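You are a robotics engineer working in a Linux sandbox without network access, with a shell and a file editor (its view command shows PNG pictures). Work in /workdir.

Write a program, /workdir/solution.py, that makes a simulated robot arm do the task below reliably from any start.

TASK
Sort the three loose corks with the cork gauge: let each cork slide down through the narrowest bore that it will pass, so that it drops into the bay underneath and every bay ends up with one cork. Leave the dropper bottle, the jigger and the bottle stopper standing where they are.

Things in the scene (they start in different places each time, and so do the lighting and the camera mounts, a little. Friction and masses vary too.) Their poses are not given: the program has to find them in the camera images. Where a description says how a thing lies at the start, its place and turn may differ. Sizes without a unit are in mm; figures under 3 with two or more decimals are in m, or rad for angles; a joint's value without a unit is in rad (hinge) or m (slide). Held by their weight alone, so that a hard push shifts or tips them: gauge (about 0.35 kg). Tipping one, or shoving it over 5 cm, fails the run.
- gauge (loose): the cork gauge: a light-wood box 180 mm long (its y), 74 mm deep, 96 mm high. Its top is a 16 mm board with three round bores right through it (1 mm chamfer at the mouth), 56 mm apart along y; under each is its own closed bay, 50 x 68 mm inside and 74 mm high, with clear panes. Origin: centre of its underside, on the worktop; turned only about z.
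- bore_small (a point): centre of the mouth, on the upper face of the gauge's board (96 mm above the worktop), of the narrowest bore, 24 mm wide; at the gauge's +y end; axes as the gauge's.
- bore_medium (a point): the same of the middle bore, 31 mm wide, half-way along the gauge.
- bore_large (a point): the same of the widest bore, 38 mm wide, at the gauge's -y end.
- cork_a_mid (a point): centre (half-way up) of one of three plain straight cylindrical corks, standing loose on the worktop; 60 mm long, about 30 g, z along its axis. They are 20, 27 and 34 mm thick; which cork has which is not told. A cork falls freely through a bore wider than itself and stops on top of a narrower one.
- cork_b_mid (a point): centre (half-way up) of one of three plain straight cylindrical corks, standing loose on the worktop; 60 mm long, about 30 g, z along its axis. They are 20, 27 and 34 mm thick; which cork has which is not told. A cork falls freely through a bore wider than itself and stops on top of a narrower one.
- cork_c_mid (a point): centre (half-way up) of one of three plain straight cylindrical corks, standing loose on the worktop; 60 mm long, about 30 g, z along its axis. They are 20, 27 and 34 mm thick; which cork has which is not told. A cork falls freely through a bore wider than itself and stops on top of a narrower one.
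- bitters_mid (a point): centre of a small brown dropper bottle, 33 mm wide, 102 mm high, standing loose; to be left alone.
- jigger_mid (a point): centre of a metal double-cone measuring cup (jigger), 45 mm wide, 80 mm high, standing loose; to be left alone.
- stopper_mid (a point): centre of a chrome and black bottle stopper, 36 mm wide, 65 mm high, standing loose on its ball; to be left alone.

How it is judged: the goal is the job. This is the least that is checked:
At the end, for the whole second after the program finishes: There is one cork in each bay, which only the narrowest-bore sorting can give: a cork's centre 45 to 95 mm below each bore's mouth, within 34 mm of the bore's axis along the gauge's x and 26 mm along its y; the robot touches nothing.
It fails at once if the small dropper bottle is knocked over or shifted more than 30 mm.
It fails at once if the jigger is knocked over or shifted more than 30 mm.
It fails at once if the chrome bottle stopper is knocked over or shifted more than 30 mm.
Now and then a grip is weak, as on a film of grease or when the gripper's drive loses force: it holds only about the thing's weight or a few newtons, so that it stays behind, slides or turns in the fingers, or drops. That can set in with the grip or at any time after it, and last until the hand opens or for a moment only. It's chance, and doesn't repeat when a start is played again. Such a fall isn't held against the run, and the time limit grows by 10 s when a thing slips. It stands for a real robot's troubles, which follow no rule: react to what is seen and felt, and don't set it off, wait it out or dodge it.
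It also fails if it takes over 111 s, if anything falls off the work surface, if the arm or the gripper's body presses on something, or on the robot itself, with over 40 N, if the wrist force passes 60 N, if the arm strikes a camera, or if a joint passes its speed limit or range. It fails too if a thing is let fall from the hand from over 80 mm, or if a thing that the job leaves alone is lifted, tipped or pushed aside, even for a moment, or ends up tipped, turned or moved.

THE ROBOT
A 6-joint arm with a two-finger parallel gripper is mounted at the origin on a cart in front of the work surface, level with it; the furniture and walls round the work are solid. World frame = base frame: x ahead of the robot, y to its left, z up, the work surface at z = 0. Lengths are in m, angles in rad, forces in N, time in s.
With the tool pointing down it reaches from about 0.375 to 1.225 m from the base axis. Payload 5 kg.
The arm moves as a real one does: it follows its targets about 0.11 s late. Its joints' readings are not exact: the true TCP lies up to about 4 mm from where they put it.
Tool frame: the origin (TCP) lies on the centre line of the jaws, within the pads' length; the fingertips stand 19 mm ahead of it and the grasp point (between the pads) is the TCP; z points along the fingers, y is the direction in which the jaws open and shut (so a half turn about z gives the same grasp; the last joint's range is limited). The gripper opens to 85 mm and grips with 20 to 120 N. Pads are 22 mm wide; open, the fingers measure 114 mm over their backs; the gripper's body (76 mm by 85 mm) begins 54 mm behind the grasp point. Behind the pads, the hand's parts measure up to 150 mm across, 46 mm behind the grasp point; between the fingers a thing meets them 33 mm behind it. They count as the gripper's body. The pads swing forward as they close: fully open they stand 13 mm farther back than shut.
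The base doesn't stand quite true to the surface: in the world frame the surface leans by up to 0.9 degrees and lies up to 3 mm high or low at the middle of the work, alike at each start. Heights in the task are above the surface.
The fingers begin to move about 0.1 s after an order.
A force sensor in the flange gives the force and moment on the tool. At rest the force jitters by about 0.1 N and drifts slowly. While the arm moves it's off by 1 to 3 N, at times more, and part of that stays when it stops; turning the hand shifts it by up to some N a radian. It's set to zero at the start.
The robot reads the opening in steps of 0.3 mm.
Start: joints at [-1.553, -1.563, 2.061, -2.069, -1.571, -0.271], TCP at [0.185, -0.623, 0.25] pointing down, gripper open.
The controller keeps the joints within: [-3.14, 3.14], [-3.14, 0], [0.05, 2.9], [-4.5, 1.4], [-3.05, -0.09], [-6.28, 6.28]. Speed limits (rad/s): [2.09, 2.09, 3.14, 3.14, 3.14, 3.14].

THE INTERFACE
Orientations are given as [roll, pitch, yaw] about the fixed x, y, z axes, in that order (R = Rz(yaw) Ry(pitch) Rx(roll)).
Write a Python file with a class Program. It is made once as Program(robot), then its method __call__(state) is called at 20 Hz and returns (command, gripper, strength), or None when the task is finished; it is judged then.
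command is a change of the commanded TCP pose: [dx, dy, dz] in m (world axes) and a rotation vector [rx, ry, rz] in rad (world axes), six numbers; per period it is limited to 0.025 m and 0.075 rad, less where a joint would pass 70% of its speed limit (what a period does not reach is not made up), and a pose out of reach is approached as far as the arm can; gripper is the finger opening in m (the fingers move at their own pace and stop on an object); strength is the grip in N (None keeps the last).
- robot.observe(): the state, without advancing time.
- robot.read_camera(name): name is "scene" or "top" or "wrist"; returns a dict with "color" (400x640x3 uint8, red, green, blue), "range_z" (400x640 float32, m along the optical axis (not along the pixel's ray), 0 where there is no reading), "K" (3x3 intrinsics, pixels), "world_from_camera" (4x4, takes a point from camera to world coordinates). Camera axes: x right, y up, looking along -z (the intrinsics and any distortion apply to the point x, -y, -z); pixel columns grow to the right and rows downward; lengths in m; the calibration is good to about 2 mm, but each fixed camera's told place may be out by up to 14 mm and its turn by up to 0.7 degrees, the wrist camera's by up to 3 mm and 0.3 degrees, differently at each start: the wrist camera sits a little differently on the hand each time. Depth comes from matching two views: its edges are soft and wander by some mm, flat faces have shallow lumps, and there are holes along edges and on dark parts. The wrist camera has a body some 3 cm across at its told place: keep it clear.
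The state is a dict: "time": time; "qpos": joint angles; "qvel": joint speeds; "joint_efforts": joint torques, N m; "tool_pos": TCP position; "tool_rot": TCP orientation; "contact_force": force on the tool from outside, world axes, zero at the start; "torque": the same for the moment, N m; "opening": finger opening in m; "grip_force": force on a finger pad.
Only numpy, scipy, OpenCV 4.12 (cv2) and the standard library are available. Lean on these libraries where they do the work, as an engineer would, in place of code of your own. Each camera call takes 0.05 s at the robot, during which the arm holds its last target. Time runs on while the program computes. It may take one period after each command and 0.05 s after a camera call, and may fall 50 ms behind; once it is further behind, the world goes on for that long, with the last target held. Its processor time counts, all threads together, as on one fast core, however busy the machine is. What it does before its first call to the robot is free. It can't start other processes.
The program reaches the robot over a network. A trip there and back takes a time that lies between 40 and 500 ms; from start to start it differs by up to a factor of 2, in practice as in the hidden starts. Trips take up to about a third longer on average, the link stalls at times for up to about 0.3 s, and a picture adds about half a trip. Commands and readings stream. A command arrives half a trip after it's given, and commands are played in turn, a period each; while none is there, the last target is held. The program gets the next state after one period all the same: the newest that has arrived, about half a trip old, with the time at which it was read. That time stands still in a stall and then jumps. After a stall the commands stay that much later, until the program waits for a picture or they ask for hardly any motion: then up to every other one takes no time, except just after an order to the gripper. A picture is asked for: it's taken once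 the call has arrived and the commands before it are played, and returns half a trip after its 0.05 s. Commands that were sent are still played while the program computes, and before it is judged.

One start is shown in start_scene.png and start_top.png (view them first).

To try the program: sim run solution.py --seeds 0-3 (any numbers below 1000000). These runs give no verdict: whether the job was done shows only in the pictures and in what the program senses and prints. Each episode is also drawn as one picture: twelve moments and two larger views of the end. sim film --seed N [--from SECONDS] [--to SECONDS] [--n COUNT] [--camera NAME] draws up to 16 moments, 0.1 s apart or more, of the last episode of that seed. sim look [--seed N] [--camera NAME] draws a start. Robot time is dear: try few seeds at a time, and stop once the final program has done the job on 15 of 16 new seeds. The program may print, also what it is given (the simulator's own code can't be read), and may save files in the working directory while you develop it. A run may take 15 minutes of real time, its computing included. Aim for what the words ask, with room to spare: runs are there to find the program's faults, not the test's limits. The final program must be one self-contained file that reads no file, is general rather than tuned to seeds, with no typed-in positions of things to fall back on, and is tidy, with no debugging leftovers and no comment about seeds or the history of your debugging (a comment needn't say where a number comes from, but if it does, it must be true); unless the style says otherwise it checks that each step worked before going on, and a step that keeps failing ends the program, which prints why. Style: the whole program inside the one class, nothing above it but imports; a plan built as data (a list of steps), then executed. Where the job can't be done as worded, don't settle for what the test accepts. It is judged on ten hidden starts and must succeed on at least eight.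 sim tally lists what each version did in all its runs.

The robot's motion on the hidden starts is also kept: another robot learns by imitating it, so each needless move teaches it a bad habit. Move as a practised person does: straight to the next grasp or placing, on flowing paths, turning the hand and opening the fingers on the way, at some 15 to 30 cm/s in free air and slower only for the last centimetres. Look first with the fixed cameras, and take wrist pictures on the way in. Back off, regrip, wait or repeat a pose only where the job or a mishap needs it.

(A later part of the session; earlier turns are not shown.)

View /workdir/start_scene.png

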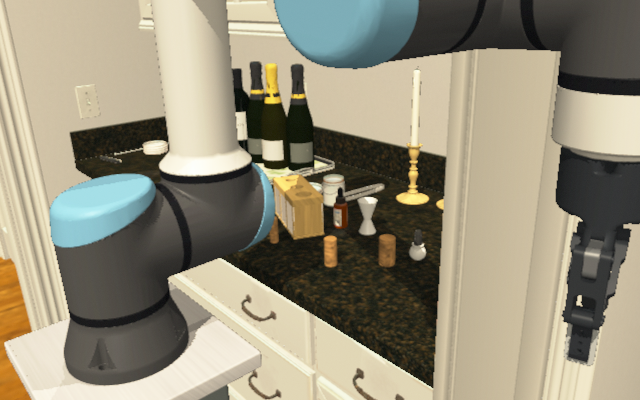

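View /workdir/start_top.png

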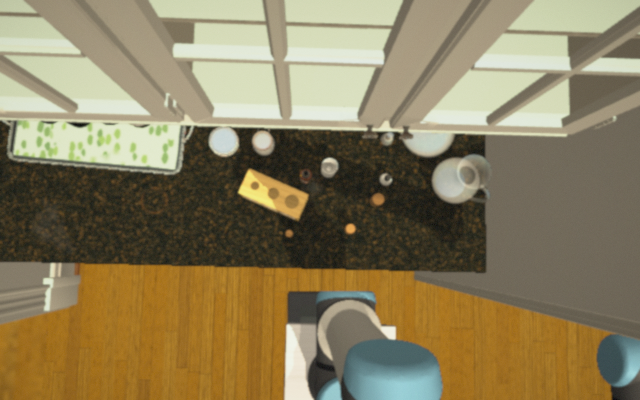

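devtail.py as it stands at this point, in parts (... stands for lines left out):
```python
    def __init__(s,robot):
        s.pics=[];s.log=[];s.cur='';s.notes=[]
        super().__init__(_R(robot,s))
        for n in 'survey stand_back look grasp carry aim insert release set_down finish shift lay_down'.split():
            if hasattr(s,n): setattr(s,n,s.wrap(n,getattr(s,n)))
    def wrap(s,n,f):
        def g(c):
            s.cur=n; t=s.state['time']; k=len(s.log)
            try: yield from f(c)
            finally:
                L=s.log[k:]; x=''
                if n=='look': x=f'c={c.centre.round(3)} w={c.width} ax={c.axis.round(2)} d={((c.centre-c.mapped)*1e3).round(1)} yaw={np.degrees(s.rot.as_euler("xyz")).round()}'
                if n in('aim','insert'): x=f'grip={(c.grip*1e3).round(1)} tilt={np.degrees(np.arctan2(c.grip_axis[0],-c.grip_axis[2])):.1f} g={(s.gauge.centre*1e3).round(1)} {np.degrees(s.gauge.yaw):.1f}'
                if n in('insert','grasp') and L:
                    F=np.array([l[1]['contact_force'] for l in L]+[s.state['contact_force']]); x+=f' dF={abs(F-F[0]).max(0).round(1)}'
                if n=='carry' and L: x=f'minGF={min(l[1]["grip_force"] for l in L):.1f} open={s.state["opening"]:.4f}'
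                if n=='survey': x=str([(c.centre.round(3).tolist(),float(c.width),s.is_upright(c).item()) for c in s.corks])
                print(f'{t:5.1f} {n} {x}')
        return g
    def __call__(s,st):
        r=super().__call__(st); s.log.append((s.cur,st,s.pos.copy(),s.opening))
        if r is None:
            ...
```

```bash
cd /workdir; cat > solution.py <<'E'
from collections import Counter
from types import SimpleNamespace

import cv2
import numpy as np
from scipy import ndimage
from scipy.optimize import least_squares
from scipy.spatial import cKDTree
from scipy.spatial.transform import Rotation


class Program:
    """Sorts three corks through the bores of the cork gauge, thickest first.

    The top camera maps the worktop. The wrist camera measures each cork before the grasp and,
    above the gauge, the held cork and its bore in one picture, so that the errors of the camera
    mount and of the arm cancel. The plan is a list of (step name, cork); a step that fails names
    the steps that put it right.
    """

    # The things, in m.
    CORK_LENGTH = 0.060
    CORK_WIDTHS = np.array([0.034, 0.027, 0.020])
    BORE_WIDTHS = np.array([0.038, 0.031, 0.024])
    BORE_PLACES = np.array([-0.056, 0.0, 0.056])
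    GAUGE_HALF = np.array([0.037, 0.090])
    BAY_HALF = np.array([0.034, 0.025])
    GAUGE_HEIGHT = 0.096

    # The robot.
    PERIOD = 0.05
    SHOULDER_Z, UPPER_ARM, FOREARM = 0.1807, 0.6127, 0.5716
    WRIST_SIDE, WRIST_LINK, HAND_LENGTH = 0.1742, 0.1199, 0.270
    JOINT_LOW = np.array([-3.14, -3.14, 0.05, -4.5, -3.05, -6.28])
    JOINT_HIGH = np.array([3.14, 0.0, 2.9, 1.4, -0.09, 6.28])
    JOINT_SPEED = np.array([2.09, 2.09, 3.14, 3.14, 3.14, 3.14])
    PAD_TIP, PAD_HALF = 0.019, 0.011

    # How the job is done.
    SPEED, SLOW_SPEED, TURN_SPEED, ACCELERATION = 0.28, 0.05, 1.2, 0.7
    STRENGTH = 20.0
    JAW_SLACK = 0.018       # opening beyond the cork's width on the way in
    RELEASE_SLACK = 0.011
    LOOK_HEIGHT = 0.085     # TCP above a cork's top for the wrist picture
    HOVER_GAP = 0.028       # held cork above the gauge for the wrist picture
    INSERT_DEPTH, LEAST_DEPTH = 0.030, 0.016
    MARGIN = 0.020          # wanted between the robot and anything else
    TRIES = 6               # runs of one step while no further cork gets sorted

    class Mishap(Exception):
        """A step did not work; the remedy is the steps to do instead, or None to give up."""

        def __init__(self, reason, remedy=None):
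            super().__init__(reason)
            self.remedy = remedy

    def __init__(self, robot):
        self.robot = robot
        self.state = robot.observe()
        self.pos = np.array(self.state["tool_pos"], float)      # commanded TCP pose
        self.rot = Rotation.from_euler("xyz", self.state["tool_rot"])
        self.opening = self.state["opening"]
        self.hand_from_camera = (np.linalg.inv(self.matrix(self.pos, self.rot))
                                 @ robot.read_camera("wrist")["world_from_camera"])
        self.top_fix = None                 # correction of the top camera's told pose
        self.registered = False             # whether the wrist camera has refined top_fix
        self.lean = Rotation.identity()     # of the worktop
        self.level = np.zeros(3)            # a point on the worktop
        self.front = None                   # x of the worktop's front edge
        self.solid = self.tree = None       # obstacle points and their search tree
        self.via, self.rest = [], None      # way in, and a place out of the top camera's view
        self.gauge = self.held = None
        self.corks, self.sorted = [], set()
        self.commands = self.execute([("survey", None)])

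    def __call__(self, state):
        self.state = state
        return next(self.commands, None)

    # ------------------------------------------------------------------ the plan

    @staticmethod
    def steps_for(cork, first="look"):
        names = ["look", "grasp", "carry", "aim", "insert", "release"]
        return [(name, cork) for name in names[names.index(first):]]

    @staticmethod
    def start_over():
        return [("stand_back", None), ("survey", None)]

    def execute(self, plan):
        """Runs the steps in turn. Steps that one returns, or a remedy, replace the rest for its cork."""
        runs, trouble = Counter(), "no progress"
        while plan:
            name, cork = plan.pop(0)
            runs[name, len(self.sorted)] += 1
            if runs[name, len(self.sorted)] > self.TRIES:
                print(f"Giving up after {self.TRIES} tries of step '{name}': {trouble}")
                return
            try:
                instead = yield from getattr(self, name)(cork)
            except self.Mishap as mishap:
                trouble, instead = str(mishap), mishap.remedy
                print(f"Step '{name}' failed: {trouble}")
                if instead is None:
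                    return
            if instead is not None:
                plan = instead + [step for step in plan if cork is not None and step[1] is not cork]

    # ------------------------------------------------------------------ the regular steps

    def survey(self, _):
        """Maps the gauge, the loose corks and all obstacles with the top camera; returns the plan."""
        yield from ()
        frame = self.robot.read_camera("top")
        points, valid = self.unproject(frame)
        if self.top_fix is None:
            self.top_fix = self.levelling(points[valid])
        points = self.transform(self.top_fix, points)
        valid &= ~self.robot_pixels(points, valid)
        if self.gauge is None:
            self.gauge = self.find_gauge(points, valid & self.is_warm(frame))
        self.solid = self.obstacles(points[valid])
        self.corks = self.find_corks(frame, points, valid)
        if self.rest is None:
            if len(self.corks) != len(self.CORK_WIDTHS):
                raise self.Mishap(f"{len(self.corks)} corks in view", [("survey", None)])
            flat = valid & (np.abs(self.height(points)) < 0.004) & (points[..., 0] > 0.25)
            self.front = np.percentile(points[flat][:, 0], 1)
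            self.via = self.way_in()
            self.rest = self.via[-1]
        return [step for cork in self.corks for step in self.steps_for(cork)] + [("finish", None)]

    def look(self, cork):
        """Goes above the cork, already turned for the grasp, and measures it."""
        self.opening = cork.width + self.JAW_SLACK
        self.set_obstacles(without=cork)
        rot = self.upright_grasp(cork)[1] if self.is_upright(cork) else self.hand_rotation(0.0)
        above = cork.centre + [0, 0, self.CORK_LENGTH / 2 + self.LOOK_HEIGHT]
        above[2] += max(0.0, self.CORK_LENGTH / 2 - self.height(cork.centre))
        while above[0] > cork.centre[0] - 0.06 and self.clearance(above, rot)[0] < self.MARGIN / 2:
            above[0] -= 0.01
        if not self.registered:
            above[0] -= 0.025   # the map may be this far out, and the wall cupboards are close
        yield from self.travel(above, rot)

        frame = self.robot.read_camera("wrist")
        points, valid = self.unproject(frame)
        seen = self.measure_loose(cork, frame, points, valid)
        if not self.registered:
            self.register(cork, seen.centre, points[valid])
        cork.centre, cork.axis, cork.width = seen.centre, seen.axis, seen.width
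        self.opening = cork.width + self.JAW_SLACK
        return None if self.is_upright(cork) else [("pick_up", cork)]

    def grasp(self, cork):
        """Takes a standing cork by its top."""
        pos, rot, gap = self.upright_grasp(cork)
        if gap < -0.002:
            raise self.Mishap("no room for the fingers round the cork")
        yield from self.close_on(cork, pos, rot, cork.width)

    def carry(self, cork):
        """Brings the cork upright to just above its bore."""
        pos, rot, gap = self.placing(cork, self.bore(cork))
        if gap < 0:
            raise self.Mishap("no room for the hand above the bore")
        yield from self.travel(pos, rot)

    def aim(self, cork):
        """Measures the held cork and the gauge in one picture."""
        yield from ()
        frame = self.robot.read_camera("wrist")
        points, valid = self.unproject(frame)
        self.measure_held(cork, frame, points, valid, self.steps_for(cork, "aim"))
        pos, rot = self.upright_pose(cork, self.bore(cork), self.rot)
        if abs(self.tilt_in_hand(cork)) > 0.35 or self.free_length(cork, rot) < self.LEAST_DEPTH:
            raise self.Mishap("the cork has slid or turned in the fingers", [("stand_up", cork)])
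        self.gauge = self.measure_gauge(frame, points, valid, self.steps_for(cork, "aim"))
        pos, rot = self.upright_pose(cork, self.bore(cork), self.rot)
        if (rot * self.rot.inv()).magnitude() > 0.1 or np.linalg.norm((pos - self.pos)[:2]) > 0.02:
            raise self.Mishap("the cork is not over its bore", self.steps_for(cork, "carry"))

    def insert(self, cork):
        """Lowers the cork about half its length into the bore."""
        up, mouth = self.up(), self.bore(cork)
        pos, rot = self.upright_pose(cork, mouth, self.rot)
        depth = min(self.INSERT_DEPTH, self.free_length(cork, rot))
        lead = np.clip((self.pos - pos) @ up / 2, 0.003, 0.014)
        path = self.path([pos + lead * up, pos - depth * up], rot, [1, 1], blend=0.008)
        again = self.steps_for(cork, "carry")
        yield from self.follow(path, slow_end=depth + 0.004, guard=self.force_guard(8.0, again))

        frame = self.robot.read_camera("wrist")
        self.measure_held(cork, frame, *self.unproject(frame), again)
        tip = self.pos + self.rot.apply(cork.grip - cork.grip_axis * self.CORK_LENGTH / 2)
        if (mouth - tip) @ up < self.LEAST_DEPTH - 0.003:
            raise self.Mishap("the cork did not enter the bore", again)

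    def release(self, cork):
        """Lets the cork slide down into the bay."""
        self.opening, self.held = cork.width + self.RELEASE_SLACK, None
        self.forget(cork)
        yield from self.hold(5)
        self.confirm_in_bay(cork, [("peek", cork)])

    def finish(self, _):
        """Lifts the hand clear, after a look into any bay not yet known to be filled."""
        for size, width in enumerate(self.CORK_WIDTHS):
            if size not in self.sorted:
                return [("peek", SimpleNamespace(width=width)), ("finish", None)]
        clear = self.pos + [0, 0, max(0.0, self.gauge.centre[2] + 0.07 - self.pos[2])]
        yield from self.follow(self.path([clear], self.rot, [1]))
        print("All three corks are in their bays.")

    # ------------------------------------------------------------------ the steps for mishaps

    def stand_back(self, _):
        """Takes the empty hand out of the top camera's view of the worktop."""
        self.opening, self.held = self.CORK_WIDTHS[0] + self.JAW_SLACK, None
        self.set_obstacles()
        yield from self.hold(4)
        yield from self.travel(self.rest, self.hand_rotation(0.0))

    def peek(self, cork):
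        """Looks straight down the cork's bore."""
        self.opening = cork.width + self.JAW_SLACK
        rot = self.hand_rotation(0.0)
        camera = rot.apply(self.hand_from_camera[:3, 3] * [1, 1, 0])
        yield from self.travel(self.bore(cork) - camera + [0, 0, 0.07], rot)
        self.confirm_in_bay(cork, self.start_over())

    def pick_up(self, cork):
        """Takes a lying cork: by one end to stand it up or, failing that, to move it into the open."""
        pos, rot, span, next_step = self.lying_grasp(cork)
        self.opening = span + self.RELEASE_SLACK + 0.003
        yield from self.travel(pos - rot.apply([0, 0, 0.08]), rot)
        frame = self.robot.read_camera("wrist")
        seen = self.measure_loose(cork, frame, *self.unproject(frame))
        shift, cork.centre = seen.centre - cork.centre, seen.centre
        if np.linalg.norm(shift) > 0.012 or abs(seen.axis @ cork.axis) < 0.98:
            raise self.Mishap("the cork is still rolling", self.steps_for(cork))
        yield from self.close_on(cork, pos + shift, rot, span)
        return [(next_step, cork)]

    def stand_up(self, cork):
        """Stands the held cork on a free part of the worktop, to be grasped afresh."""
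        placings = [(spot, *self.placing(cork, spot)) for spot in self.free_spots()]
        spot, above, rot, gap = max(placings, key=lambda placing: round(placing[3], 3))
        if gap < 0:
            raise self.Mishap("no room to stand the cork up")
        yield from self.travel(above, rot)
        frame = self.robot.read_camera("wrist")
        self.measure_held(cork, frame, *self.unproject(frame), [("stand_up", cork)])
        yield from self.put_down(cork, *self.upright_pose(cork, spot + 0.001 * self.up(), rot))
        return self.steps_for(cork)

    def lay_down(self, cork):
        """Lays the held cork in the open, along the worktop."""
        centre = self.free_spots()[0] + (cork.width / 2 + 0.002) * self.up()
        options = []
        for angle in np.radians(np.arange(-180, 180, 15)):
            rot = Rotation.from_rotvec(angle * self.up()) * self.rot
            options.append((centre - rot.apply(cork.grip), rot, 4 * abs(rot.apply(cork.grip_axis)[0])))
        pos, rot, gap = self.pick_pose(options, [0.0, 0.04])
        if gap < 0:
            raise self.Mishap("no room to lay the cork down")
        yield from self.travel(pos + 0.04 * self.up(), rot)
        yield from self.put_down(cork, pos, rot)
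        return self.steps_for(cork)

    # ------------------------------------------------------------------ gripping and its checks

    def close_on(self, cork, pos, rot, span):
        """Comes in along the fingers and grips; span is the cork's size between the pads."""
        path = self.path([pos - rot.apply([0, 0, 0.06]), pos], rot, [1, 1], blend=0.03)
        yield from self.follow(path, slow_end=0.012, guard=self.force_guard(12.0, self.start_over()))
        wide = self.opening
        for _ in range(3):
            self.opening = 0.0
            yield from self.await_jaws(span + 0.002)
            if abs(self.state["opening"] - span + 0.002) > 0.003:
                raise self.Mishap(f"the jaws closed to {self.state['opening'] * 1000:.0f} mm", self.start_over())
            if self.state["grip_force"] > self.STRENGTH / 2:
                break
            print("The grip is weak: gripping again.")
            self.opening = wide
            for _ in range(30):
                yield from self.hold(1)
                if self.state["opening"] > wide - 0.004:
                    break
        else:
            raise self.Mishap("the grip stays weak", self.start_over())
        axis = rot.inv().apply(cork.axis)
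        cork.grip, cork.grip_axis = rot.inv().apply(cork.centre - pos), axis if axis[2] < 0 else -axis
        cork.span, self.held = span, cork

    def await_jaws(self, below):
        """Holds still until the closing jaws press, or have been narrower than below for a moment."""
        narrow_since = None
        for _ in range(50):
            yield from self.hold(1)
            if self.state["grip_force"] > self.STRENGTH / 2:
                return
            if self.state["opening"] < below:
                narrow_since = narrow_since or self.state["time"]
                if self.state["time"] - narrow_since > 0.2:
                    return

    def put_down(self, cork, pos, rot):
        yield from self.follow(self.path([pos], rot, [1]), slow_end=0.015)
        self.opening, self.held = cork.span + self.JAW_SLACK, None
        self.forget(cork)
        cork.centre = cork.mapped = pos + rot.apply(cork.grip)
        cork.axis = cork.mapped_axis = rot.apply(cork.grip_axis)
        yield from self.hold(6)
        yield from self.follow(self.path([pos + 0.06 * self.up()], rot, [1]))

    def check_grip(self):
        """Notices that the held cork is gone, and looks for it first where it most likely is."""
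        cork = self.held
        if cork is None or self.state["opening"] > cork.span - 0.008:
            return
        self.held, where = None, self.state["tool_pos"]
        if np.linalg.norm((where - self.bore(cork))[:2]) < 0.01:
            self.forget(cork)
            remedy = [("peek", cork)]
        elif np.linalg.norm((where - cork.centre)[:2]) < 0.03:
            remedy = self.steps_for(cork)
        else:
            remedy = self.start_over()
        raise self.Mishap("the cork slipped out of the fingers", remedy)

    def force_guard(self, limit, remedy):
        """Returns a check that the hand is not pushed up by more than limit, in N."""
        unloaded = self.robot.observe()["contact_force"][2]

        def guard():
            if self.state["contact_force"][2] - unloaded > limit:
                raise self.Mishap("met resistance on the way down", remedy)
        return guard

    def confirm_in_bay(self, cork, remedy):
        """Counts the cork as sorted if the wrist camera sees it through its bore, below the board."""
        frame = self.robot.read_camera("wrist")
        points, valid = self.unproject(frame)
        points = points[self.is_smooth(frame)]
        xy = self.gauge_xy(points, self.bore(cork), self.gauge.yaw)
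        below = self.gauge.centre[2] - points[:, 2]
        inside = np.all(np.abs(xy) < self.BAY_HALF - 0.005, axis=1) & (below > 0.020) & (below < 0.078)
        proud = (np.linalg.norm(xy, axis=1) < cork.width / 2 - 0.003) & (below < 0.012) & (below > -0.040)
        if inside.sum() < 100 or proud.sum() > 150:
            raise self.Mishap(f"the {cork.width * 1000:.0f} mm cork is not to be seen in its bay", remedy)
        self.sorted.add(self.size_of(cork.width))

    # ------------------------------------------------------------------ geometry

    @staticmethod
    def matrix(pos, rot):
        pose = np.eye(4)
        pose[:3, :3], pose[:3, 3] = rot.as_matrix(), pos
        return pose

    @staticmethod
    def transform(pose, points):
        return points @ pose[:3, :3].T + pose[:3, 3]

    @staticmethod
    def turn_onto(vector, target):
        return Rotation.align_vectors([target], [vector])[0]

    def up(self):
        return self.lean.apply([0, 0, 1])

    def height(self, points):
        return (points - self.level) @ self.up()

    def hand_rotation(self, yaw, tilt=0.0):
        """Hand pointing down, its camera towards yaw; tilt swings the fingers to that side."""
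        return self.lean * Rotation.from_euler("xyz", [np.pi, -tilt, yaw])

    def size_of(self, width):
        return int(np.argmin(np.abs(self.CORK_WIDTHS - width)))

    @staticmethod
    def is_upright(cork):
        return abs(cork.axis[2]) > 0.8

    @staticmethod
    def tilt_in_hand(cork):
        """The hand's tilt at which the held cork hangs upright."""
        return np.arctan2(cork.grip_axis[0], -cork.grip_axis[2])

    def bore(self, cork):
        turn = self.lean * Rotation.from_euler("z", self.gauge.yaw)
        return self.gauge.centre + turn.apply([0, self.BORE_PLACES[self.size_of(cork.width)], 0])

    @staticmethod
    def gauge_xy(points, centre, yaw):
        cos, sin = np.cos(yaw), np.sin(yaw)
        return (points[..., :2] - centre[:2]) @ np.array([[cos, -sin], [sin, cos]])

    def over_gauge(self, points, border):
        xy = self.gauge_xy(points, self.gauge.centre, self.gauge.yaw)
        return np.all(np.abs(xy) < self.GAUGE_HALF + border, axis=-1)

    def cork_distance(self, points, centre, axis, width):
        """Signed distance from a cork's surface."""
        along = (points - centre) @ axis
        across = np.linalg.norm(points - centre - along[:, None] * axis, axis=1)
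        out = np.c_[across - width / 2, np.abs(along) - self.CORK_LENGTH / 2]
        return np.minimum(out.max(axis=1), 0) + np.linalg.norm(np.maximum(out, 0), axis=1)

    # ------------------------------------------------------------------ picture tools

    def unproject(self, frame):
        depth, lens = frame["range_z"], frame["K"]
        rows, cols = np.indices(depth.shape, dtype=np.float32)
        local = np.dstack([(cols - lens[0, 2]) / lens[0, 0] * depth,
                           (lens[1, 2] - rows) / lens[1, 1] * depth, -depth])
        return self.transform(frame["world_from_camera"], local), depth > 0

    @staticmethod
    def is_warm(frame, strength=0.25):
        """Pixels in the colours of cork and wood, whether shaded, lit or overexposed."""
        red, _, blue = cv2.split(frame["color"].astype(np.float32))
        return (red - blue > strength * red * np.where(red > 251, 0.4, 1.0)) & (red > 25)

    @staticmethod
    def is_smooth(frame):
        """Pixels with a depth reading that do not lie on a jump in depth."""
        depth, square = frame["range_z"], np.ones((3, 3), np.uint8)
        nearest = cv2.erode(np.where(depth > 0, depth, np.float32(9)), square)
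        return (depth > 0) & (cv2.dilate(depth, square) - nearest < 0.009)

    @staticmethod
    def grow(mask, reach):
        return cv2.dilate(mask.astype(np.uint8), np.ones((2 * reach + 1,) * 2, np.uint8)) > 0

    @staticmethod
    def thin(points, count):
        return points[::max(1, len(points) // count)]

    @staticmethod
    def blobs(mask, least):
        """Pixel indices of each connected region of at least that many pixels."""
        regions = ndimage.value_indices(ndimage.label(mask)[0], ignore_value=0).values()
        return [pixels for pixels in regions if len(pixels[0]) >= least]

    @staticmethod
    def footprint(points):
        """Middle, width, length and heading of the smallest rectangle round the points' x and y."""
        middle, sides, angle = cv2.minAreaRect(points[:, :2].astype(np.float32))
        return np.array(middle), min(sides), max(sides), np.radians(angle + 90 * (sides[1] > sides[0]))

    def fit_plane(self, points, bands):
        """A point on, and the normal of, the nearly level plane that most points lie on."""
        points = self.thin(points, 4000)
        design = np.c_[points[:, :2], np.ones(len(points))]
        error = points[:, 2] - np.median(points[:, 2])
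        for band in bands:
            keep = np.abs(error) < band
            plane = np.linalg.lstsq(design[keep], points[keep, 2], rcond=None)[0]
            error = points[:, 2] - design @ plane
        normal = np.array([-plane[0], -plane[1], 1.0])
        return points[keep].mean(axis=0), normal / np.linalg.norm(normal)

    def loose_matter(self, points, mask, border):
        """The pixels at a cork's height above the worktop or the gauge, and every pixel's height."""
        rise = self.height(points) - self.GAUGE_HEIGHT * self.over_gauge(points, border)
        return mask & (rise > 0.009) & (rise < self.CORK_LENGTH + 0.012), rise

    # ------------------------------------------------------------------ the map, from the top camera

    def levelling(self, points):
        """The motion that lays the worktop, as the top camera sees it, on z = 0."""
        near = (np.abs(points[:, 2]) < 0.04) & (points[:, 0] > 0.25) & (np.abs(points[:, 1]) < 0.5)
        middle, normal = self.fit_plane(points[near], (0.02, 0.008, 0.004))
        turn = self.turn_onto(normal, [0, 0, 1])
        return self.matrix(middle * [1, 1, 0] - turn.apply(middle), turn)

    def register(self, target, seen, points):
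        """Moves the map onto what the wrist camera sees: the target cork and the worktop."""
        self.level, normal = self.fit_plane(points[np.abs(points[:, 2]) < 0.02], (0.008, 0.004, 0.002))
        self.lean = self.turn_onto([0, 0, 1], normal)
        shift = seen - self.lean.apply(target.mapped)
        fix = self.matrix(shift - normal * self.height(shift), self.lean)
        self.top_fix = fix @ self.top_fix
        self.solid = self.transform(fix, self.solid)
        self.gauge.centre = self.transform(fix, self.gauge.centre)
        for cork in self.corks:
            cork.centre = cork.mapped = self.transform(fix, cork.mapped)
        self.set_obstacles(without=target)
        self.registered = True

    def robot_pixels(self, points, valid):
        centres, radii, _ = self.robot_spheres(self.pos[None], self.rot.as_matrix()[None])
        high = valid & (points[..., 2] > 0.02) & (points[..., 0] < centres[0, :, 0].max() + 0.1)
        distance, nearest = cKDTree(centres[0]).query(points[high])
        mask = np.zeros(valid.shape, bool)
        mask[high] = distance < radii[nearest] + 0.04
        return self.grow(mask, 5)

    def obstacles(self, points):
        """Points on everything within reach; things on the worktop are filled in downwards."""
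        height = self.height(points)
        keep = (height > 0.014) & (height < 0.9) & (points[:, 0] > 0.15) & (np.abs(points[:, 1]) < 0.85)
        points, height = points[keep], height[keep]
        layers = [points[(height > drop + 0.01) & (height < 0.25)] - [0, 0, drop]
                  for drop in np.arange(0.012, 0.24, 0.012)]
        points = np.vstack([points] + layers)
        cells = np.floor(points / 0.005).astype(np.int64) @ [1, 1 << 12, 1 << 24]
        return points[np.unique(cells, return_index=True)[1]]

    def others(self, cork):
        """The mapped obstacles without the given cork."""
        return self.solid[self.cork_distance(self.solid, cork.mapped, cork.mapped_axis, cork.width) > 0.011]

    def set_obstacles(self, without=None):
        self.tree = cKDTree(self.solid if without is None else self.others(without), balanced_tree=False)

    def forget(self, cork):
        self.solid = self.others(cork)

    def find_gauge(self, points, warm):
        board = warm & (np.abs(self.height(points) - self.GAUGE_HEIGHT) < 0.01)
        for pixels in self.blobs(board, 500):
            middle, width, length, heading = self.footprint(points[pixels])
            if np.abs([width, length] - 2 * self.GAUGE_HALF).max() < 0.02:
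                centre, yaw = np.array([*middle, self.GAUGE_HEIGHT]), heading - np.pi / 2
                xy = self.gauge_xy(points[pixels], centre, yaw)
                wood = [np.sum(np.linalg.norm(xy - [0, y], axis=1) < 0.023) for y in self.BORE_PLACES]
                return SimpleNamespace(centre=centre, yaw=yaw + np.pi * (wood[0] > wood[2]))
        raise self.Mishap("the gauge is not in view", [("survey", None)])

    def find_corks(self, frame, points, valid):
        """The loose corks in the top picture, standing or lying, thickest first."""
        warm = valid & self.is_warm(frame, 0.4)
        matter, rise = self.loose_matter(points, warm, 0.007)
        filled = cv2.medianBlur(matter.astype(np.uint8), 3)
        filled = cv2.morphologyEx(filled, cv2.MORPH_OPEN, np.ones((3, 3), np.uint8))
        raised = valid & (rise > 0.009) & (rise < 0.3)
        around, around_rise, around_warm = points[raised], rise[raised], warm[raised]
        corks = []
        for pixels in self.blobs(filled, 20):
            pixels = tuple(index[matter[pixels]] for index in pixels)
            top = np.percentile(rise[pixels], 92)
            support = np.median(points[pixels][:, 2] - rise[pixels])
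            middle, width, length, heading = self.footprint(points[pixels][rise[pixels] > 0.55 * top])
            core = np.linalg.norm(around[:, :2] - middle, axis=1) < 0.007
            if not (0.009 < width < 0.042 and core.any() and top > 0.013):
                continue
            if around_warm[core].mean() < 0.7 or around_rise[core].max() > top + 0.018:
                continue
            if top > 0.044 and length < 0.046:
                axis, above = [0, 0, 1], self.CORK_LENGTH / 2
                width = self.colour_width(frame, pixels) if support < self.GAUGE_HEIGHT / 2 else width + 0.003
            elif top <= 0.044 and 0.042 < length < 0.075:
                axis, above, width = [np.cos(heading), np.sin(heading), 0], top / 2, top + 0.001
            elif length < 0.042 and support > self.GAUGE_HEIGHT / 2:    # standing in a bore
                axis, above, width = [0, 0, 1], top - self.CORK_LENGTH / 2, width + 0.003
            else:
                continue
            centre, axis = np.array([*middle, support + above]), self.lean.apply(axis)
            corks.append(SimpleNamespace(centre=centre, axis=axis, mapped=centre, mapped_axis=axis, width=width))
        corks.sort(key=lambda cork: -cork.width)
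        unsorted = [size for size in range(len(self.CORK_WIDTHS)) if size not in self.sorted]
        for rank, cork in enumerate(corks):
            cork.width = self.CORK_WIDTHS[unsorted[rank] if len(corks) == len(unsorted) else self.size_of(cork.width)]
        return corks

    def colour_width(self, frame, pixels):
        """A cork's width from its outline against the dark worktop, which is sharper than in depth."""
        mask = np.zeros(frame["range_z"].shape, bool)
        mask[pixels] = True
        red = frame["color"][..., 0]
        bright = np.argwhere(self.grow(mask, 2) & (red > 0.65 * np.percentile(red[pixels], 85)))
        spread = np.sqrt(np.linalg.eigvalsh(np.cov(bright.T))[0])
        return 4 * spread * np.median(frame["range_z"][pixels]) / frame["K"][0, 0]

    # ------------------------------------------------------------------ close measurements, from the wrist

    def fit_cork(self, points, centre, axis, width, swings):
        """Fits a cork whose axis may swing about the given directions; also returns the share explained."""
        swings = np.reshape(swings, (-1, 3))

        def pose(x):
            return centre + x[:3], Rotation.from_rotvec(x[3:] @ swings / 0.03).apply(axis)

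        def errors(x):
            return self.cork_distance(points, *pose(x), width)

        x = np.zeros(3 + len(swings))
        for scale in (0.003, 0.0007):
            x = least_squares(errors, x, loss="cauchy", f_scale=scale, x_scale=0.003, max_nfev=15, ftol=1e-3).x
        return (*pose(x), np.mean(np.abs(errors(x)) < 0.002))

    def measure_loose(self, cork, frame, points, valid):
        """Centre, axis and width of the cork nearest to where this one is expected."""
        near = valid & (np.linalg.norm(points[..., :2] - cork.centre[:2], axis=-1) < 0.08)
        matter, rise = self.loose_matter(points, near & self.is_warm(frame) & self.is_smooth(frame), 0.004)
        found = []
        for pixels in self.blobs(matter, 300):
            body, top = points[pixels], np.percentile(rise[pixels], 97)
            middle, _, length, heading = self.footprint(body)
            if top > 0.047 or length < 0.042:
                face = body[np.abs(rise[pixels] - top) < 0.004]
                middle, radius = cv2.minEnclosingCircle(face[:, :2].astype(np.float32))
                axis, width, swings = self.up(), 2 * radius + 0.001, []
                centre = np.array([*middle, np.median(face[:, 2])]) - axis * self.CORK_LENGTH / 2
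            else:
                axis, width, swings = self.lean.apply([np.cos(heading), np.sin(heading), 0]), top, [self.up()]
                centre = np.array([*middle, np.percentile(body[:, 2], 97) - top / 2])
            width = self.CORK_WIDTHS[self.size_of(width)]
            centre, axis, share = self.fit_cork(self.thin(body, 500), centre, axis, width, swings)
            away = np.linalg.norm(centre - cork.centre)
            if share > 0.7 and away < 0.045:
                seen = SimpleNamespace(centre=centre, axis=axis, width=width)
                found.append((away + abs(width - cork.width), seen))
        if not found:
            raise self.Mishap("no cork where it was expected", self.start_over())
        return min(found, key=lambda entry: entry[0])[1]

    def measure_held(self, cork, frame, points, valid, remedy):
        """Updates where the cork sits in the hand's frame, as it may have slid or turned."""
        self.state = self.robot.observe()
        self.check_grip()
        rise = self.height(points) - self.GAUGE_HEIGHT * self.over_gauge(points, 0.02)
        mask = valid & self.is_warm(frame) & (rise > 0.004)
        points = self.transform(self.hand_from_camera @ np.linalg.inv(frame["world_from_camera"]), points[mask])
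        red = frame["color"][..., 0][mask]
        keep = (np.abs(points[:, 1]) < cork.width / 2 + 0.003) & (points[:, 2] > -0.03)
        keep &= np.linalg.norm(points, axis=1) < 0.075
        fits = []
        if keep.sum() > 300:
            # Glare tints the black fingers too, but they stay far darker than the cork.
            points = self.thin(points[keep & (red > 0.33 * np.percentile(red[keep], 90))], 700)
            for turn in (0.0, 0.5, -0.5, 1.0, -1.0):
                swing = Rotation.from_euler("y", turn)
                grip, axis = swing.apply(cork.grip), swing.apply(cork.grip_axis)
                grip, axis, _ = self.fit_cork(points, grip, axis, cork.width, [[0, 1, 0]])
                between = points[np.abs(points[:, 1] - grip[1]) < cork.width / 2 - 0.002]
                if len(between) > len(points) / 2:
                    fits.append(self.fit_cork(between, grip, axis, cork.width, [[0, 1, 0]]))
                    if fits[-1][2] > 0.9:
                        break
        grip, axis, share = max(fits, key=lambda fit: fit[2], default=(None, None, 0))
        if share < 0.7:
            raise self.Mishap("cannot make out the cork in the hand", remedy)
        cork.grip, cork.grip_axis = grip, axis * np.sign(axis @ cork.grip_axis)

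    def measure_gauge(self, frame, points, valid, remedy):
        """Fits the board's outline and bores to the edges of its upper face."""
        unseen = self.Mishap("cannot make out the gauge", remedy)
        region = valid & self.over_gauge(points, 0.025)
        board = region & (np.abs(points[..., 2] - self.gauge.centre[2]) < 0.012)
        if board.sum() < 3000:
            raise unseen
        middle, normal = self.fit_plane(points[board], (0.005, 0.003, 0.002))
        rise = (points - middle) @ normal
        face = (region & (np.abs(rise) < 0.002)).astype(np.uint8)
        face = cv2.medianBlur(cv2.morphologyEx(face, cv2.MORPH_CLOSE, np.ones((3, 3), np.uint8)), 3) > 0
        edge = face & valid & self.grow(~face, 1) & (np.abs(rise) < 0.004)
        edge &= self.grow(valid & (rise < -0.005), 4) & ~self.grow(valid & (rise > 0.005), 5)
        if edge.sum() < 150:
            raise unseen
        eye = frame["world_from_camera"][:3, 3]
        rays = points[edge] - eye
        outline = eye + rays * ((middle - eye) @ normal / (rays @ normal))[:, None]

        def errors(x):      # x: shift in x and y, turn as an arc, and the edges' common offset
            xy = self.gauge_xy(outline, self.gauge.centre[:2] + x[:2], self.gauge.yaw + x[2] / 0.06)
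            rims = [width / 2 + 0.0005 - np.linalg.norm(xy - [0, place], axis=1)
                    for width, place in zip(self.BORE_WIDTHS, self.BORE_PLACES)]
            return np.max([*(np.abs(xy) - self.GAUGE_HALF).T, *rims], axis=0) - x[3]

        x = np.zeros(4)
        for loss, scale in (("soft_l1", 0.003), ("cauchy", 0.001)):
            x = least_squares(errors, x, loss=loss, f_scale=scale, x_scale=0.003, max_nfev=20, ftol=1e-3).x
        if np.mean(np.abs(errors(x)) < 0.0015) < 0.7 or abs(x[3]) > 0.002:
            raise unseen
        centre = self.gauge.centre + [x[0], x[1], 0]
        centre[2] -= (centre - middle) @ normal / normal[2]
        return SimpleNamespace(centre=centre, yaw=self.gauge.yaw + x[2] / 0.06)

    # ------------------------------------------------------------------ the robot's shape

    def arm_pose(self, pos, rot):
        """Joint angles and the arm's landmarks for TCP positions (n, 3) and rotations (n, 3, 3)."""
        side, pointing = rot[:, :, 0], rot[:, :, 2]
        wrist = pos - self.HAND_LENGTH * pointing
        reach = np.maximum(np.hypot(wrist[:, 0], wrist[:, 1]), self.WRIST_SIDE)
        q1 = np.arctan2(wrist[:, 1], wrist[:, 0]) - np.arcsin(self.WRIST_SIDE / reach)
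        out = np.c_[np.cos(q1), np.sin(q1), np.zeros_like(q1)]
        left = np.cross([0, 0, 1], out)
        link = np.cross(pointing, left)
        link /= np.linalg.norm(link, axis=1, keepdims=True)
        knuckle = wrist - self.WRIST_LINK * link - self.WRIST_SIDE * left
        ahead, above = np.sum(knuckle * out, axis=1), knuckle[:, 2] - self.SHOULDER_Z
        upper, fore = self.UPPER_ARM, self.FOREARM
        q3 = np.arccos(np.clip((ahead ** 2 + above ** 2 - upper ** 2 - fore ** 2) / (2 * upper * fore), -1, 1))
        q2 = -np.arctan2(above, ahead) - np.arctan2(fore * np.sin(q3), upper + fore * np.cos(q3))
        q4 = -np.pi / 2 - np.arctan2(link[:, 2], np.sum(link * out, axis=1)) - q2 - q3
        q5 = -np.arccos(np.clip(np.sum(pointing * left, axis=1), -1, 1))
        q6 = np.arctan2(np.sum(np.cross(link, side) * pointing, axis=1), np.sum(link * side, axis=1))
        shoulder = np.tile([0, 0, self.SHOULDER_Z], (len(pos), 1))
        elbow = shoulder + upper * (np.cos(q2)[:, None] * out - np.outer(np.sin(q2), [0, 0, 1]))
        return SimpleNamespace(joints=np.c_[q1, q2, q3, q4, q5, q6], shoulder=shoulder, elbow=elbow,
                               knuckle=knuckle, wrist=wrist, left=left, link=link)

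    def hand_spheres(self, with_cork):
        """Rows of x, y, z and radius, in the hand's frame."""
        cork = self.held
        half = (cork.span if cork else self.opening) / 2
        rows = [(0, 0, -0.053, 0.020), (0, 0, -0.095, 0.045), (0, 0, -0.135, 0.045), (0, 0, -0.175, 0.047),
                (*self.hand_from_camera[:3, 3], 0.024)]
        for sign in (-1, 1):
            rows += [(x, sign * (half + 0.007), z, 0.008) for x in (-0.005, 0.005) for z in (0.011, -0.002, -0.015)]
            rows += [(0, sign * (half + 0.010), -0.032, 0.016), (0, sign * (0.034 + half / 2), -0.055, 0.020),
                     (0, sign * 0.040, -0.080, 0.022)]
        if cork and with_cork:
            rows += [(*(cork.grip + along * cork.grip_axis), cork.width / 2)
                     for along in np.linspace(-1, 1, 4) * (self.CORK_LENGTH / 2 - cork.width / 4)]
        return np.array(rows)

    def robot_spheres(self, pos, rot, with_cork=False):
        """Centres (n, m, 3), radii (m) and part names (m) of spheres that cover the robot."""
        arm, hand = self.arm_pose(pos, rot), self.hand_spheres(with_cork)
        left, pointing = arm.left, rot[:, :, 2]
        rods = [("wrist", arm.wrist + 0.055 * pointing, arm.wrist - 0.015 * pointing, 0.052, 4),
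                ("wrist", arm.wrist, arm.knuckle + self.WRIST_SIDE * left - 0.01 * arm.link, 0.052, 4),
                ("wrist", arm.knuckle + 0.13 * left, arm.knuckle + 0.02 * left, 0.055, 4),
                ("forearm", arm.knuckle + 0.039 * left, arm.elbow + 0.039 * left, 0.055, 12),
                ("trunk", arm.elbow + 0.176 * left, arm.shoulder + 0.176 * left, 0.075, 10),
                ("trunk", arm.shoulder + 0.18 * left, arm.shoulder, 0.09, 3),
                ("trunk", arm.shoulder, arm.shoulder / 3, 0.09, 2)]
        centres = [pos[:, None] + np.einsum("nij,mj->nmi", rot, hand[:, :3])]
        radii, parts = list(hand[:, 3]), ["hand"] * len(hand)
        for part, start, end, radius, count in rods:
            centres.append(np.linspace(start, end, count, axis=1))
            radii += [radius] * count
            parts += [part] * count
        return np.concatenate(centres, axis=1), np.array(radii), np.array(parts)

    def clearance(self, pos, rot, with_cork=False):
        """For each pose, the robot's least distance from the map, the worktop and itself, up to MARGIN."""
        pos, rot = np.reshape(pos, (-1, 3)), rot.as_matrix().reshape(-1, 3, 3)
        centres, radii, parts = self.robot_spheres(pos, rot, with_cork)
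        moving = parts != "trunk"
        bulky = moving & (radii > 0.018)
        gaps = [self.tree.query(centres[:, moving], distance_upper_bound=0.08)[0] - radii[moving],
                self.height(centres[:, bulky]) - radii[bulky]]
        for one, other in ((bulky & (parts != "forearm"), ~moving), (bulky & (parts == "hand"), parts == "forearm")):
            apart = np.linalg.norm(centres[:, one, None] - centres[:, None, other], axis=-1)
            gaps.append((apart - radii[one, None] - radii[other]).reshape(len(pos), -1))
        joints = self.arm_pose(pos, rot).joints
        gaps.append(np.minimum(joints - self.JOINT_LOW, self.JOINT_HIGH - joints) - 0.15)
        return np.minimum(np.hstack(gaps).min(axis=1), self.MARGIN)

    # ------------------------------------------------------------------ choosing poses

    def pick_pose(self, options, lifts=(), retreats=()):
        """Of options (pos, rot, cost), the one that needs little turning and has room, and that room.

        Room is checked with the hand raised by each of lifts and drawn back by each of retreats.
        """
        pos = np.array([option[0] for option in options])
        rot = Rotation.concatenate([option[1] for option in options])
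        offsets = [lift * self.up() for lift in lifts] + [rot.apply([0, 0, -back]) for back in retreats]
        gap = np.min([self.clearance(pos + offset, rot) for offset in offsets], axis=0)
        outward = self.hand_rotation(0.0)
        turning = (rot * (outward if self.via else self.rot).inv()).magnitude()
        cost = np.array([option[2] for option in options]) + turning + 0.3 * (rot * outward.inv()).magnitude()
        best = int(np.argmin(cost + 10 * (1 - gap / self.MARGIN) ** 2))
        return pos[best], rot[best], gap[best]

    def yaws(self):
        """The hand's present yaw and a ring of others."""
        side = self.lean.inv().apply(self.rot.apply([1, 0, 0]))
        return np.r_[np.arctan2(side[1], side[0]), np.radians(np.arange(-168, 169, 12))]

    def upright_grasp(self, cork):
        pos = cork.centre + (self.CORK_LENGTH / 2 - 0.003) * self.up()
        return self.pick_pose([(pos, self.hand_rotation(yaw), 0.0) for yaw in self.yaws()], retreats=(0, 0.03, 0.06))

    def lying_grasp(self, cork):
        """Pose, span between the pads and next step for the best grasp there is room for."""
        heading = np.arctan2(cork.axis[1], cork.axis[0])

        def option(yaw, tilt, ahead, cost):
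            """Ahead moves the grip towards the camera's side; the pads reach just below the cork's axis."""
            reach = self.PAD_TIP * np.cos(tilt) + self.PAD_HALF * abs(np.sin(tilt))
            rise = reach - min(cork.width / 2 - 0.004, 0.009)
            offset = self.lean.apply([ahead * np.cos(yaw), ahead * np.sin(yaw), rise])
            return cork.centre + offset, self.hand_rotation(yaw, tilt), cost

        along, across = heading + np.array([0, np.pi]), heading + np.array([np.pi / 2, -np.pi / 2])
        kinds = [
            ("stand_up", cork.width,
             [option(yaw, tilt, 0.021, 3 * tilt) for yaw in along for tilt in (-0.55, -0.65, -0.78)]),
            ("lay_down", cork.width,
             [option(yaw, 0.0, ahead, 20 * abs(ahead)) for yaw in along for ahead in (-0.018, 0.0, 0.018)]),
            ("lay_down", self.CORK_LENGTH,
             [option(yaw, tilt, -0.015 * tilt, 0.0) for yaw in across for tilt in (0, -0.3, 0.3, -0.6, 0.6)])]
        grasps = []
        for next_step, span, options in kinds:
            self.opening = span + self.RELEASE_SLACK + 0.003
            pos, rot, gap = self.pick_pose(options, retreats=(0, 0.025, 0.05, 0.08))
            grasps.append((min(gap, 0.004), (pos, rot, span, next_step)))
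        gap, grasp = max(grasps, key=lambda entry: entry[0])
        if gap < -0.005:
            raise self.Mishap("no room for the fingers round the fallen cork")
        return grasp

    def upright_pose(self, cork, place, rot):
        """The hand's pose, nearest to rot, that stands the held cork's lower end on the place."""
        rot = self.turn_onto(rot.apply(cork.grip_axis), self.up()) * rot
        return place + self.up() * self.CORK_LENGTH / 2 - rot.apply(cork.grip), rot

    def placing(self, cork, place):
        """The hand's pose that holds the cork upright a little above the place, and its room."""
        above, tilt = place + self.HOVER_GAP * self.up(), self.tilt_in_hand(cork)
        options = [(*self.upright_pose(cork, above, self.hand_rotation(yaw, tilt)), 0.0) for yaw in self.yaws()]
        return self.pick_pose(options, lifts=(0.0, -self.HOVER_GAP))

    def free_length(self, cork, rot):
        """How deep the upright cork can go before the fingertips come close to the board."""
        corners = rot.apply([[x, 0, self.PAD_TIP] for x in (-self.PAD_HALF, self.PAD_HALF)])
        return corners[:, 2].min() - (rot.apply(cork.grip)[2] - self.CORK_LENGTH / 2) - 0.006

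    def free_spots(self):
        """A few open places on the worktop, well in from its edge and near the hand, best first."""
        spots = np.array([[self.front + x, self.pos[1] + y, 0.0]
                          for x in (0.08, 0.12, 0.16) for y in np.arange(-0.32, 0.33, 0.04)])
        spots[:, 2] -= self.height(spots)
        room = np.minimum(self.tree.query(spots + [0, 0, 0.04])[0], 0.09)
        return spots[np.argsort(0.1 * np.linalg.norm(spots - self.pos, axis=1) - room)[:5]]

    def way_in(self):
        """Waypoints that draw the hand in round the end of the wall between it and the worktop."""
        tall = self.solid[(self.solid[:, 2] > 0.15) & (self.solid[:, 1] < self.pos[1] / 2)]
        corner = tall[np.argsort(np.hypot(tall[:, 0], tall[:, 1]))[:20]].mean(axis=0)
        radius, bearing = np.hypot(corner[0], corner[1]) - 0.125, np.arctan2(corner[1], corner[0])
        swing = [np.array([radius * np.cos(a), radius * np.sin(a), self.pos[2]])
                 for a in (bearing - 0.22, bearing + 0.4)]
        return [np.array([swing[0][0], self.pos[1] + 0.03, self.pos[2]])] + swing

    # ------------------------------------------------------------------ motion

    def command(self, pos, rot):
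        change = np.r_[pos - self.pos, (rot * self.rot.inv()).as_rotvec()]
        self.pos, self.rot = pos, rot
        return change, self.opening, self.STRENGTH

    def hold(self, periods):
        for _ in range(periods):
            yield self.command(self.pos, self.rot)

    def path(self, waypoints, rot, turned, blend=0.0):
        """A path from the present pose through the waypoints, its corners rounded.

        turned is the share of the turn to rot that is done at each waypoint. It is carried as a
        fourth coordinate, scaled to a length, so that turning and travel blend alike.
        """
        turn = (rot * self.rot.inv()).as_rotvec()
        scale = max(np.linalg.norm(turn) * self.SPEED / self.TURN_SPEED, 1e-5)
        knots = np.c_[np.vstack([self.pos, *waypoints]), np.r_[0, turned] * scale]
        knots = knots[np.r_[True, np.linalg.norm(np.diff(knots, axis=0), axis=1) > 1e-7]]
        pieces, t = [knots[:1]], np.linspace(0, 1, 25)[:, None]
        for k in range(1, len(knots) - 1):
            ends = []
            for other in (k - 1, k + 1):
                leg = knots[other] - knots[k]
                most = 0.9 if other in (0, len(knots) - 1) else 0.499
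                ends.append(knots[k] + leg * min(most, blend / np.linalg.norm(leg)))
            pieces.append((1 - t) ** 2 * ends[0] + 2 * t * (1 - t) * knots[k] + t ** 2 * ends[1])
        line = np.vstack(pieces + [knots[-1:]])
        run = np.r_[0, np.cumsum(np.linalg.norm(np.diff(line, axis=0), axis=1))]
        start = self.rot

        def poses(at):
            rows = np.array([np.interp(at, run, column) for column in line.T]).T
            return rows[:, :3], Rotation.from_rotvec(np.outer(rows[:, 3] / scale, turn)) * start
        return SimpleNamespace(length=run[-1], poses=poses)

    def travel(self, pos, rot):
        """Moves through free air: the first time round the wall, after that on an arch."""
        if self.via:
            waypoints, self.via = self.via + [pos + [-0.01, 0, 0.035], pos], []
            yield from self.follow(self.path(waypoints, rot, [0, 0.4, 0.65, 1, 1], blend=0.12))
        else:
            yield from self.follow(self.arch(pos, rot))

    def arch(self, pos, rot):
        """The lowest, roundest arch that keeps its distance from everything, or else the roomiest."""
        options = []
        for rise in (0.015, 0.05, 0.10, 0.15):
            for blend, inward in ((0.11, 0.0), (0.11, 0.04), (0.06, 0.0), (0.06, 0.04), (0.03, 0.0)):
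                top = max(self.pos[2], pos[2]) + rise
                waypoints = [np.array([p[0] - inward, p[1], top]) for p in (self.pos, pos)] + [pos]
                path = self.path(waypoints, rot, [0, 1, 1], blend)
                run = np.linspace(0, path.length, max(int(path.length / 0.015), 8))
                gap = self.clearance(*path.poses(run), with_cork=True)
                # Close to either end no more room can be asked for than there is at that end.
                wanted = np.minimum(gap[0] + 0.15 * run, gap[-1] + 0.15 * run[::-1]) - 0.003
                lack = np.max(np.minimum(wanted, 0.75 * self.MARGIN) - gap)
                if lack <= 0:
                    return path
                options.append((lack + 0.01 * path.length, gap.min() - min(gap[0], gap[-1], 0), path))
        _, room, path = min(options, key=lambda option: option[0])
        if room < -0.005:
            raise self.Mishap("no clear way for the hand")
        return path

    def timing(self, path, slow_end):
        """The distance along the path at each period, within the limits of speed and acceleration."""
        run, step = np.linspace(0, path.length, max(int(path.length / 0.003), 8), retstep=True)
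        pos, rot = path.poses(run)
        joints = np.unwrap(self.arm_pose(pos, rot.as_matrix()).joints, axis=0)
        effort = (np.abs(np.gradient(joints, step, axis=0)) / self.JOINT_SPEED).max(axis=1)
        bend = np.linalg.norm(np.gradient(np.gradient(pos, step, axis=0), step, axis=0), axis=1)
        speed = np.minimum(0.55 / (effort + 1e-6), np.sqrt(1.5 * self.ACCELERATION / (bend + 1e-6)))
        speed = np.minimum(speed, np.where(run > path.length - slow_end, self.SLOW_SPEED, self.SPEED))
        speed[[0, -1]] = 0
        speed = np.sqrt(np.min(speed ** 2 + 2 * self.ACCELERATION * np.abs(run[:, None] - run), axis=1))
        times = np.r_[0, np.cumsum(2 * step / (speed[1:] + speed[:-1]))]
        ticks = np.interp(np.linspace(0, times[-1], int(np.ceil(times[-1] / self.PERIOD)) + 1), times, run)
        return np.r_[np.convolve(np.r_[0, ticks, path.length], [0.25, 0.5, 0.25], "valid"), path.length]

    def follow(self, path, slow_end=0.0, guard=None):
        """Streams the path; it stops at once for the guard and brakes if the held cork is lost."""
        if path.length < 2e-4:
            return
        ticks = self.timing(path, slow_end)
        for k, pose in enumerate(zip(*path.poses(ticks))):
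            yield self.command(*pose)
            if guard:
                guard()
            try:
                self.check_grip()
            except self.Mishap:
                braking = np.interp(k + np.cumsum([0.8, 0.6, 0.4, 0.2]), np.arange(len(ticks)), ticks)
                for slower in zip(*path.poses(braking)):
                    yield self.command(*slower)
                raise
E
python3 - <<'E'
s=open('devtail.py').read()
s=s.replace("set_down finish shift lay_down","stand_up finish pick_up peek lay_down").replace("try: yield from f(c)","try: return (yield from f(c))")
s=s.replace("if n in('aim','insert')","if n in('aim','insert','stand_up')")
s=s.replace("print(f'{t:5.1f} {n} {x}')","print(f'{t:5.1f} {n} {x} {s.notes or \"\"}'); s.notes=[]")
s=s.replace("    def __call__(s,st):",'''    def follow(s,path,*a,**k):
        if path.length>.1:
            g=s.clearance(*path.poses(np.linspace(0,path.length,25)),with_cork=True); s.notes.append('L%.2f gap%.0f'%(path.length,g.min()*1e3))
        return super().follow(path,*a,**k)
    def __call__(s,st):''')
open('devtail.py','w').write(s)
E
cat > offline.py <<'E'
import pickle,sys,time,glob,numpy as np
from solution import *
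class R:
    def __init__(s,st): s.st=st; s.f=None
    def observe(s): return s.st
    def read_camera(s,n): return s.f
for fn in sorted(glob.glob('d/run_*'))[int(sys.argv[1]) if len(sys.argv)>1 else 0:]:
    pics,log=pickle.load(open(fn,'rb')); r=R(pics[0][3]); r.f=pics[0][2]; p=Program(r); out=[]
    W=[];cw=p.colour_width; p.colour_width=lambda *a:(W.append(round(cw(*a)*1e3,1)) or cw(*a))
    sh=[];fc=p.fit_cork
    def fit(*a):
        x=fc(*a);sh.append(x[2]);return x
    p.fit_cork=fit
    c=None
    for tag,n,f,st,pos,Rm in pics[1:]:
        r.f,r.st=f,st;p.pos,p.rot=pos,Rotation.from_matrix(Rm);P,ok=p.unproject(f);sh.clear()
        try:
            if tag=='survey': list(p.survey(None)); out.append(str(sorted(map(float,W))))
            if tag=='look':
                c=min(p.corks,key=lambda c:np.linalg.norm(c.centre[:2]-pos[:2]-[0 if p.registered else .025,0]));s=p.measure_loose(c,f,P,ok)
                if not p.registered:p.register(c,s.centre,P[ok])
                out.append(f'| L{c.width*1e3:.0f}>{s.width*1e3:.0f} {max(sh):.2f}');c.width=c.span=s.width;c.centre=s.centre;c.grip=np.array([0,0,.027]);c.grip_axis=np.array([0,0,-1.])
            if tag in('aim','insert'):
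                p.measure_held(c,f,P,ok,None);out.append(f'{tag[0]}{sh[-1]:.2f}/{len(sh)}({c.grip[0]*1e3:.1f},{c.grip[1]*1e3:.1f},{np.degrees(p.tilt_in_hand(c)):.1f})')
            if tag=='aim': p.gauge=p.measure_gauge(f,P,ok,None)
            if tag=='release':
                Q=P[p.is_smooth(f)];xy=p.gauge_xy(Q,p.bore(c),p.gauge.yaw);b=p.gauge.centre[2]-Q[:,2]
                ins=lambda xy:(np.all(np.abs(xy)<p.BAY_HALF-.005,axis=1)&(b>.02)&(b<.078)).sum()
                out.append(f'in{ins(xy)} empty{ins(xy-[0,.056]) if c.width>.021 else "-"} pr{((np.linalg.norm(xy,axis=1)<c.width/2-.003)&(b<.012)&(b>-.04)).sum()}')
        except p.Mishap as e: out.append('!!'+str(e))
    print(fn[6:-4],*out)
E
OMP_NUM_THREADS=1 python3 offline.py
```

```text
221957173 [21.5, 26.2, 33.5] | L34>34 1.00 a0.99/2(0.6,-0.4,-0.2) i0.99/2(0.6,-0.4,-0.3) in2741 empty3 pr0 | L27>27 1.00 a0.99/2(0.9,-0.4,0.1) i0.97/2(0.8,-0.5,-0.2) in1002 empty5 pr0 | L20>20 1.00 a0.98/2(0.6,-0.2,-0.4) i0.96/2(0.6,-0.2,-0.1) in476 empty- pr0
221958389 [21.0, 28.3, 35.2] | L34>34 1.00 a0.99/2(0.9,-3.3,-0.0) i0.98/2(0.9,-3.3,0.0) in2255 empty0 pr0 | L27>27 1.00 a0.97/2(0.7,-3.3,-0.0) i0.98/2(0.7,-3.3,-0.2) in1028 empty0 pr0 | L20>20 0.99 a0.97/2(1.0,-2.9,-0.8) i0.96/2(0.8,-3.3,0.1) in631 empty- pr0
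221960365 [20.9, 27.1, 34.3] | L34>34 1.00 a0.98/2(0.6,-1.1,-0.1) i0.98/2(0.6,-1.0,-0.2) in2564 empty0 pr0 | L27>27 1.00 a0.99/2(0.6,-1.1,-0.4) i0.97/2(0.5,-1.0,-0.5) in827 empty0 pr0 | L20>20 1.00 a0.98/2(0.6,-0.8,-0.3) i0.96/2(0.5,-0.9,-0.1) in519 empty- pr0
222011322 [21.0, 28.9, 35.6] | L34>34 1.00 a0.99/2(0.6,-0.8,-0.2) i0.99/2(0.6,-0.7,0.0) in3359 empty0 pr0 | L27>27 1.00 a0.99/2(0.4,-0.5,-0.1) i0.98/2(0.5,-0.6,-0.4) in978 empty0 pr0 | L20>20 0.99 a0.98/2(0.8,-0.4,0.1) i0.97/2(1.0,-0.4,-0.3) in424 empty- pr0
222011963 [20.7, 27.5, 34.1] | L34>34 0.99 a0.99/2(0.0,-1.4,0.1) i0.98/2(0.1,-1.4,-0.1) in2128 empty0 pr0 | L27>27 1.00 a0.98/2(0.8,-1.3,-0.1) i0.98/2(0.6,-1.4,0.4) in792 empty0 pr0 | L20>20 1.00 a0.98/2(1.2,-1.1,-0.4) i0.98/2(1.3,-1.3,-0.6) in423 empty- pr0
222012707 [21.2, 28.7, 33.2] | L34>34 1.00 a0.99/2(0.4,-0.5,0.2) i0.99/2(0.5,-0.4,-0.0) in2236 empty5 pr0 | L27>27 1.00 a0.98/2(0.6,-0.3,0.3) i0.97/2(0.8,-0.4,-0.5) in769 empty4 pr0 | L20>20 1.00 a0.97/2(0.9,-0.3,-0.1) i0.97/2(1.0,-0.1,-0.4) in438 empty- pr0
222019612 [20.8, 28.3, 35.2] | L27>27 1.00 a0.99/2(0.5,-1.2,-0.1) i0.98/2(0.6,-1.4,0.1) in849 empty2 pr0 | L34>34 1.00 a0.99/2(0.8,-1.3,0.5) i0.98/2(0.9,-1.3,-0.3) in1900 empty881 pr0 | L20>20 1.00 a0.99/2(1.2,-1.2,-0.2) i0.97/2(1.4,-1.2,-0.7) a0.98/2(1.2,-1.0,0.2) i0.97/2(1.4,-1.4,-0.5) a0.98/2(1.2,-1.1,0.1) i0.96/2(1.3,-1.1,-0.2) a0.98/2(1.3,-1.1,-0.0) i0.97/2(1.4,-1.1,-0.6)
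222027732 [21.6, 28.8, 35.5] | L34>34 1.00 a0.98/2(0.3,-0.1,-0.3) a0.98/2(0.3,-0.2,-0.1) a0.98/2(0.3,-0.2,-0.2) a0.99/2(0.4,-0.2,-0.1)
222040100 [21.6, 27.4, 33.9] | L34>34 1.00 a0.99/2(0.5,-2.4,-0.2) i0.99/2(0.6,-2.4,-0.2) in2396 empty3 pr0 | L27>27 1.00 a0.98/2(0.9,-2.5,0.0) i0.98/2(0.8,-2.5,0.3) in1214 empty3 pr0 | L20>20 1.00 a0.98/2(1.1,-1.9,-0.2) i0.96/2(1.3,-2.2,-0.4) in307 empty- pr0
222045352 [20.8, 27.5, 35.3] | L34>34 1.00 a0.98/2(0.6,-2.6,0.2) i0.98/2(0.7,-2.5,-0.1) in2435 empty0 pr0 | L27>27 1.00 a0.98/2(0.8,-2.3,-0.1) i0.98/2(1.0,-2.5,-0.5) in1559 empty0 pr0 | L20>20 1.00 a0.98/2(1.0,-2.0,-0.5) i0.96/2(1.1,-2.3,-0.7) in692 empty- pr0
222045914 [21.1, 28.6, 35.2] | L34>34 1.00 a0.99/2(0.6,-3.3,0.0) i0.98/2(0.6,-3.4,-0.2) in2318 empty0 pr0 | L27>27 1.00 a0.99/2(0.4,-3.4,-0.2) i0.97/2(0.5,-3.3,-0.5) in1168 empty0 pr0 | L20>20 1.00 a0.98/2(0.7,-2.9,-0.2) i0.97/2(0.6,-3.1,0.4) in523 empty- pr0
```

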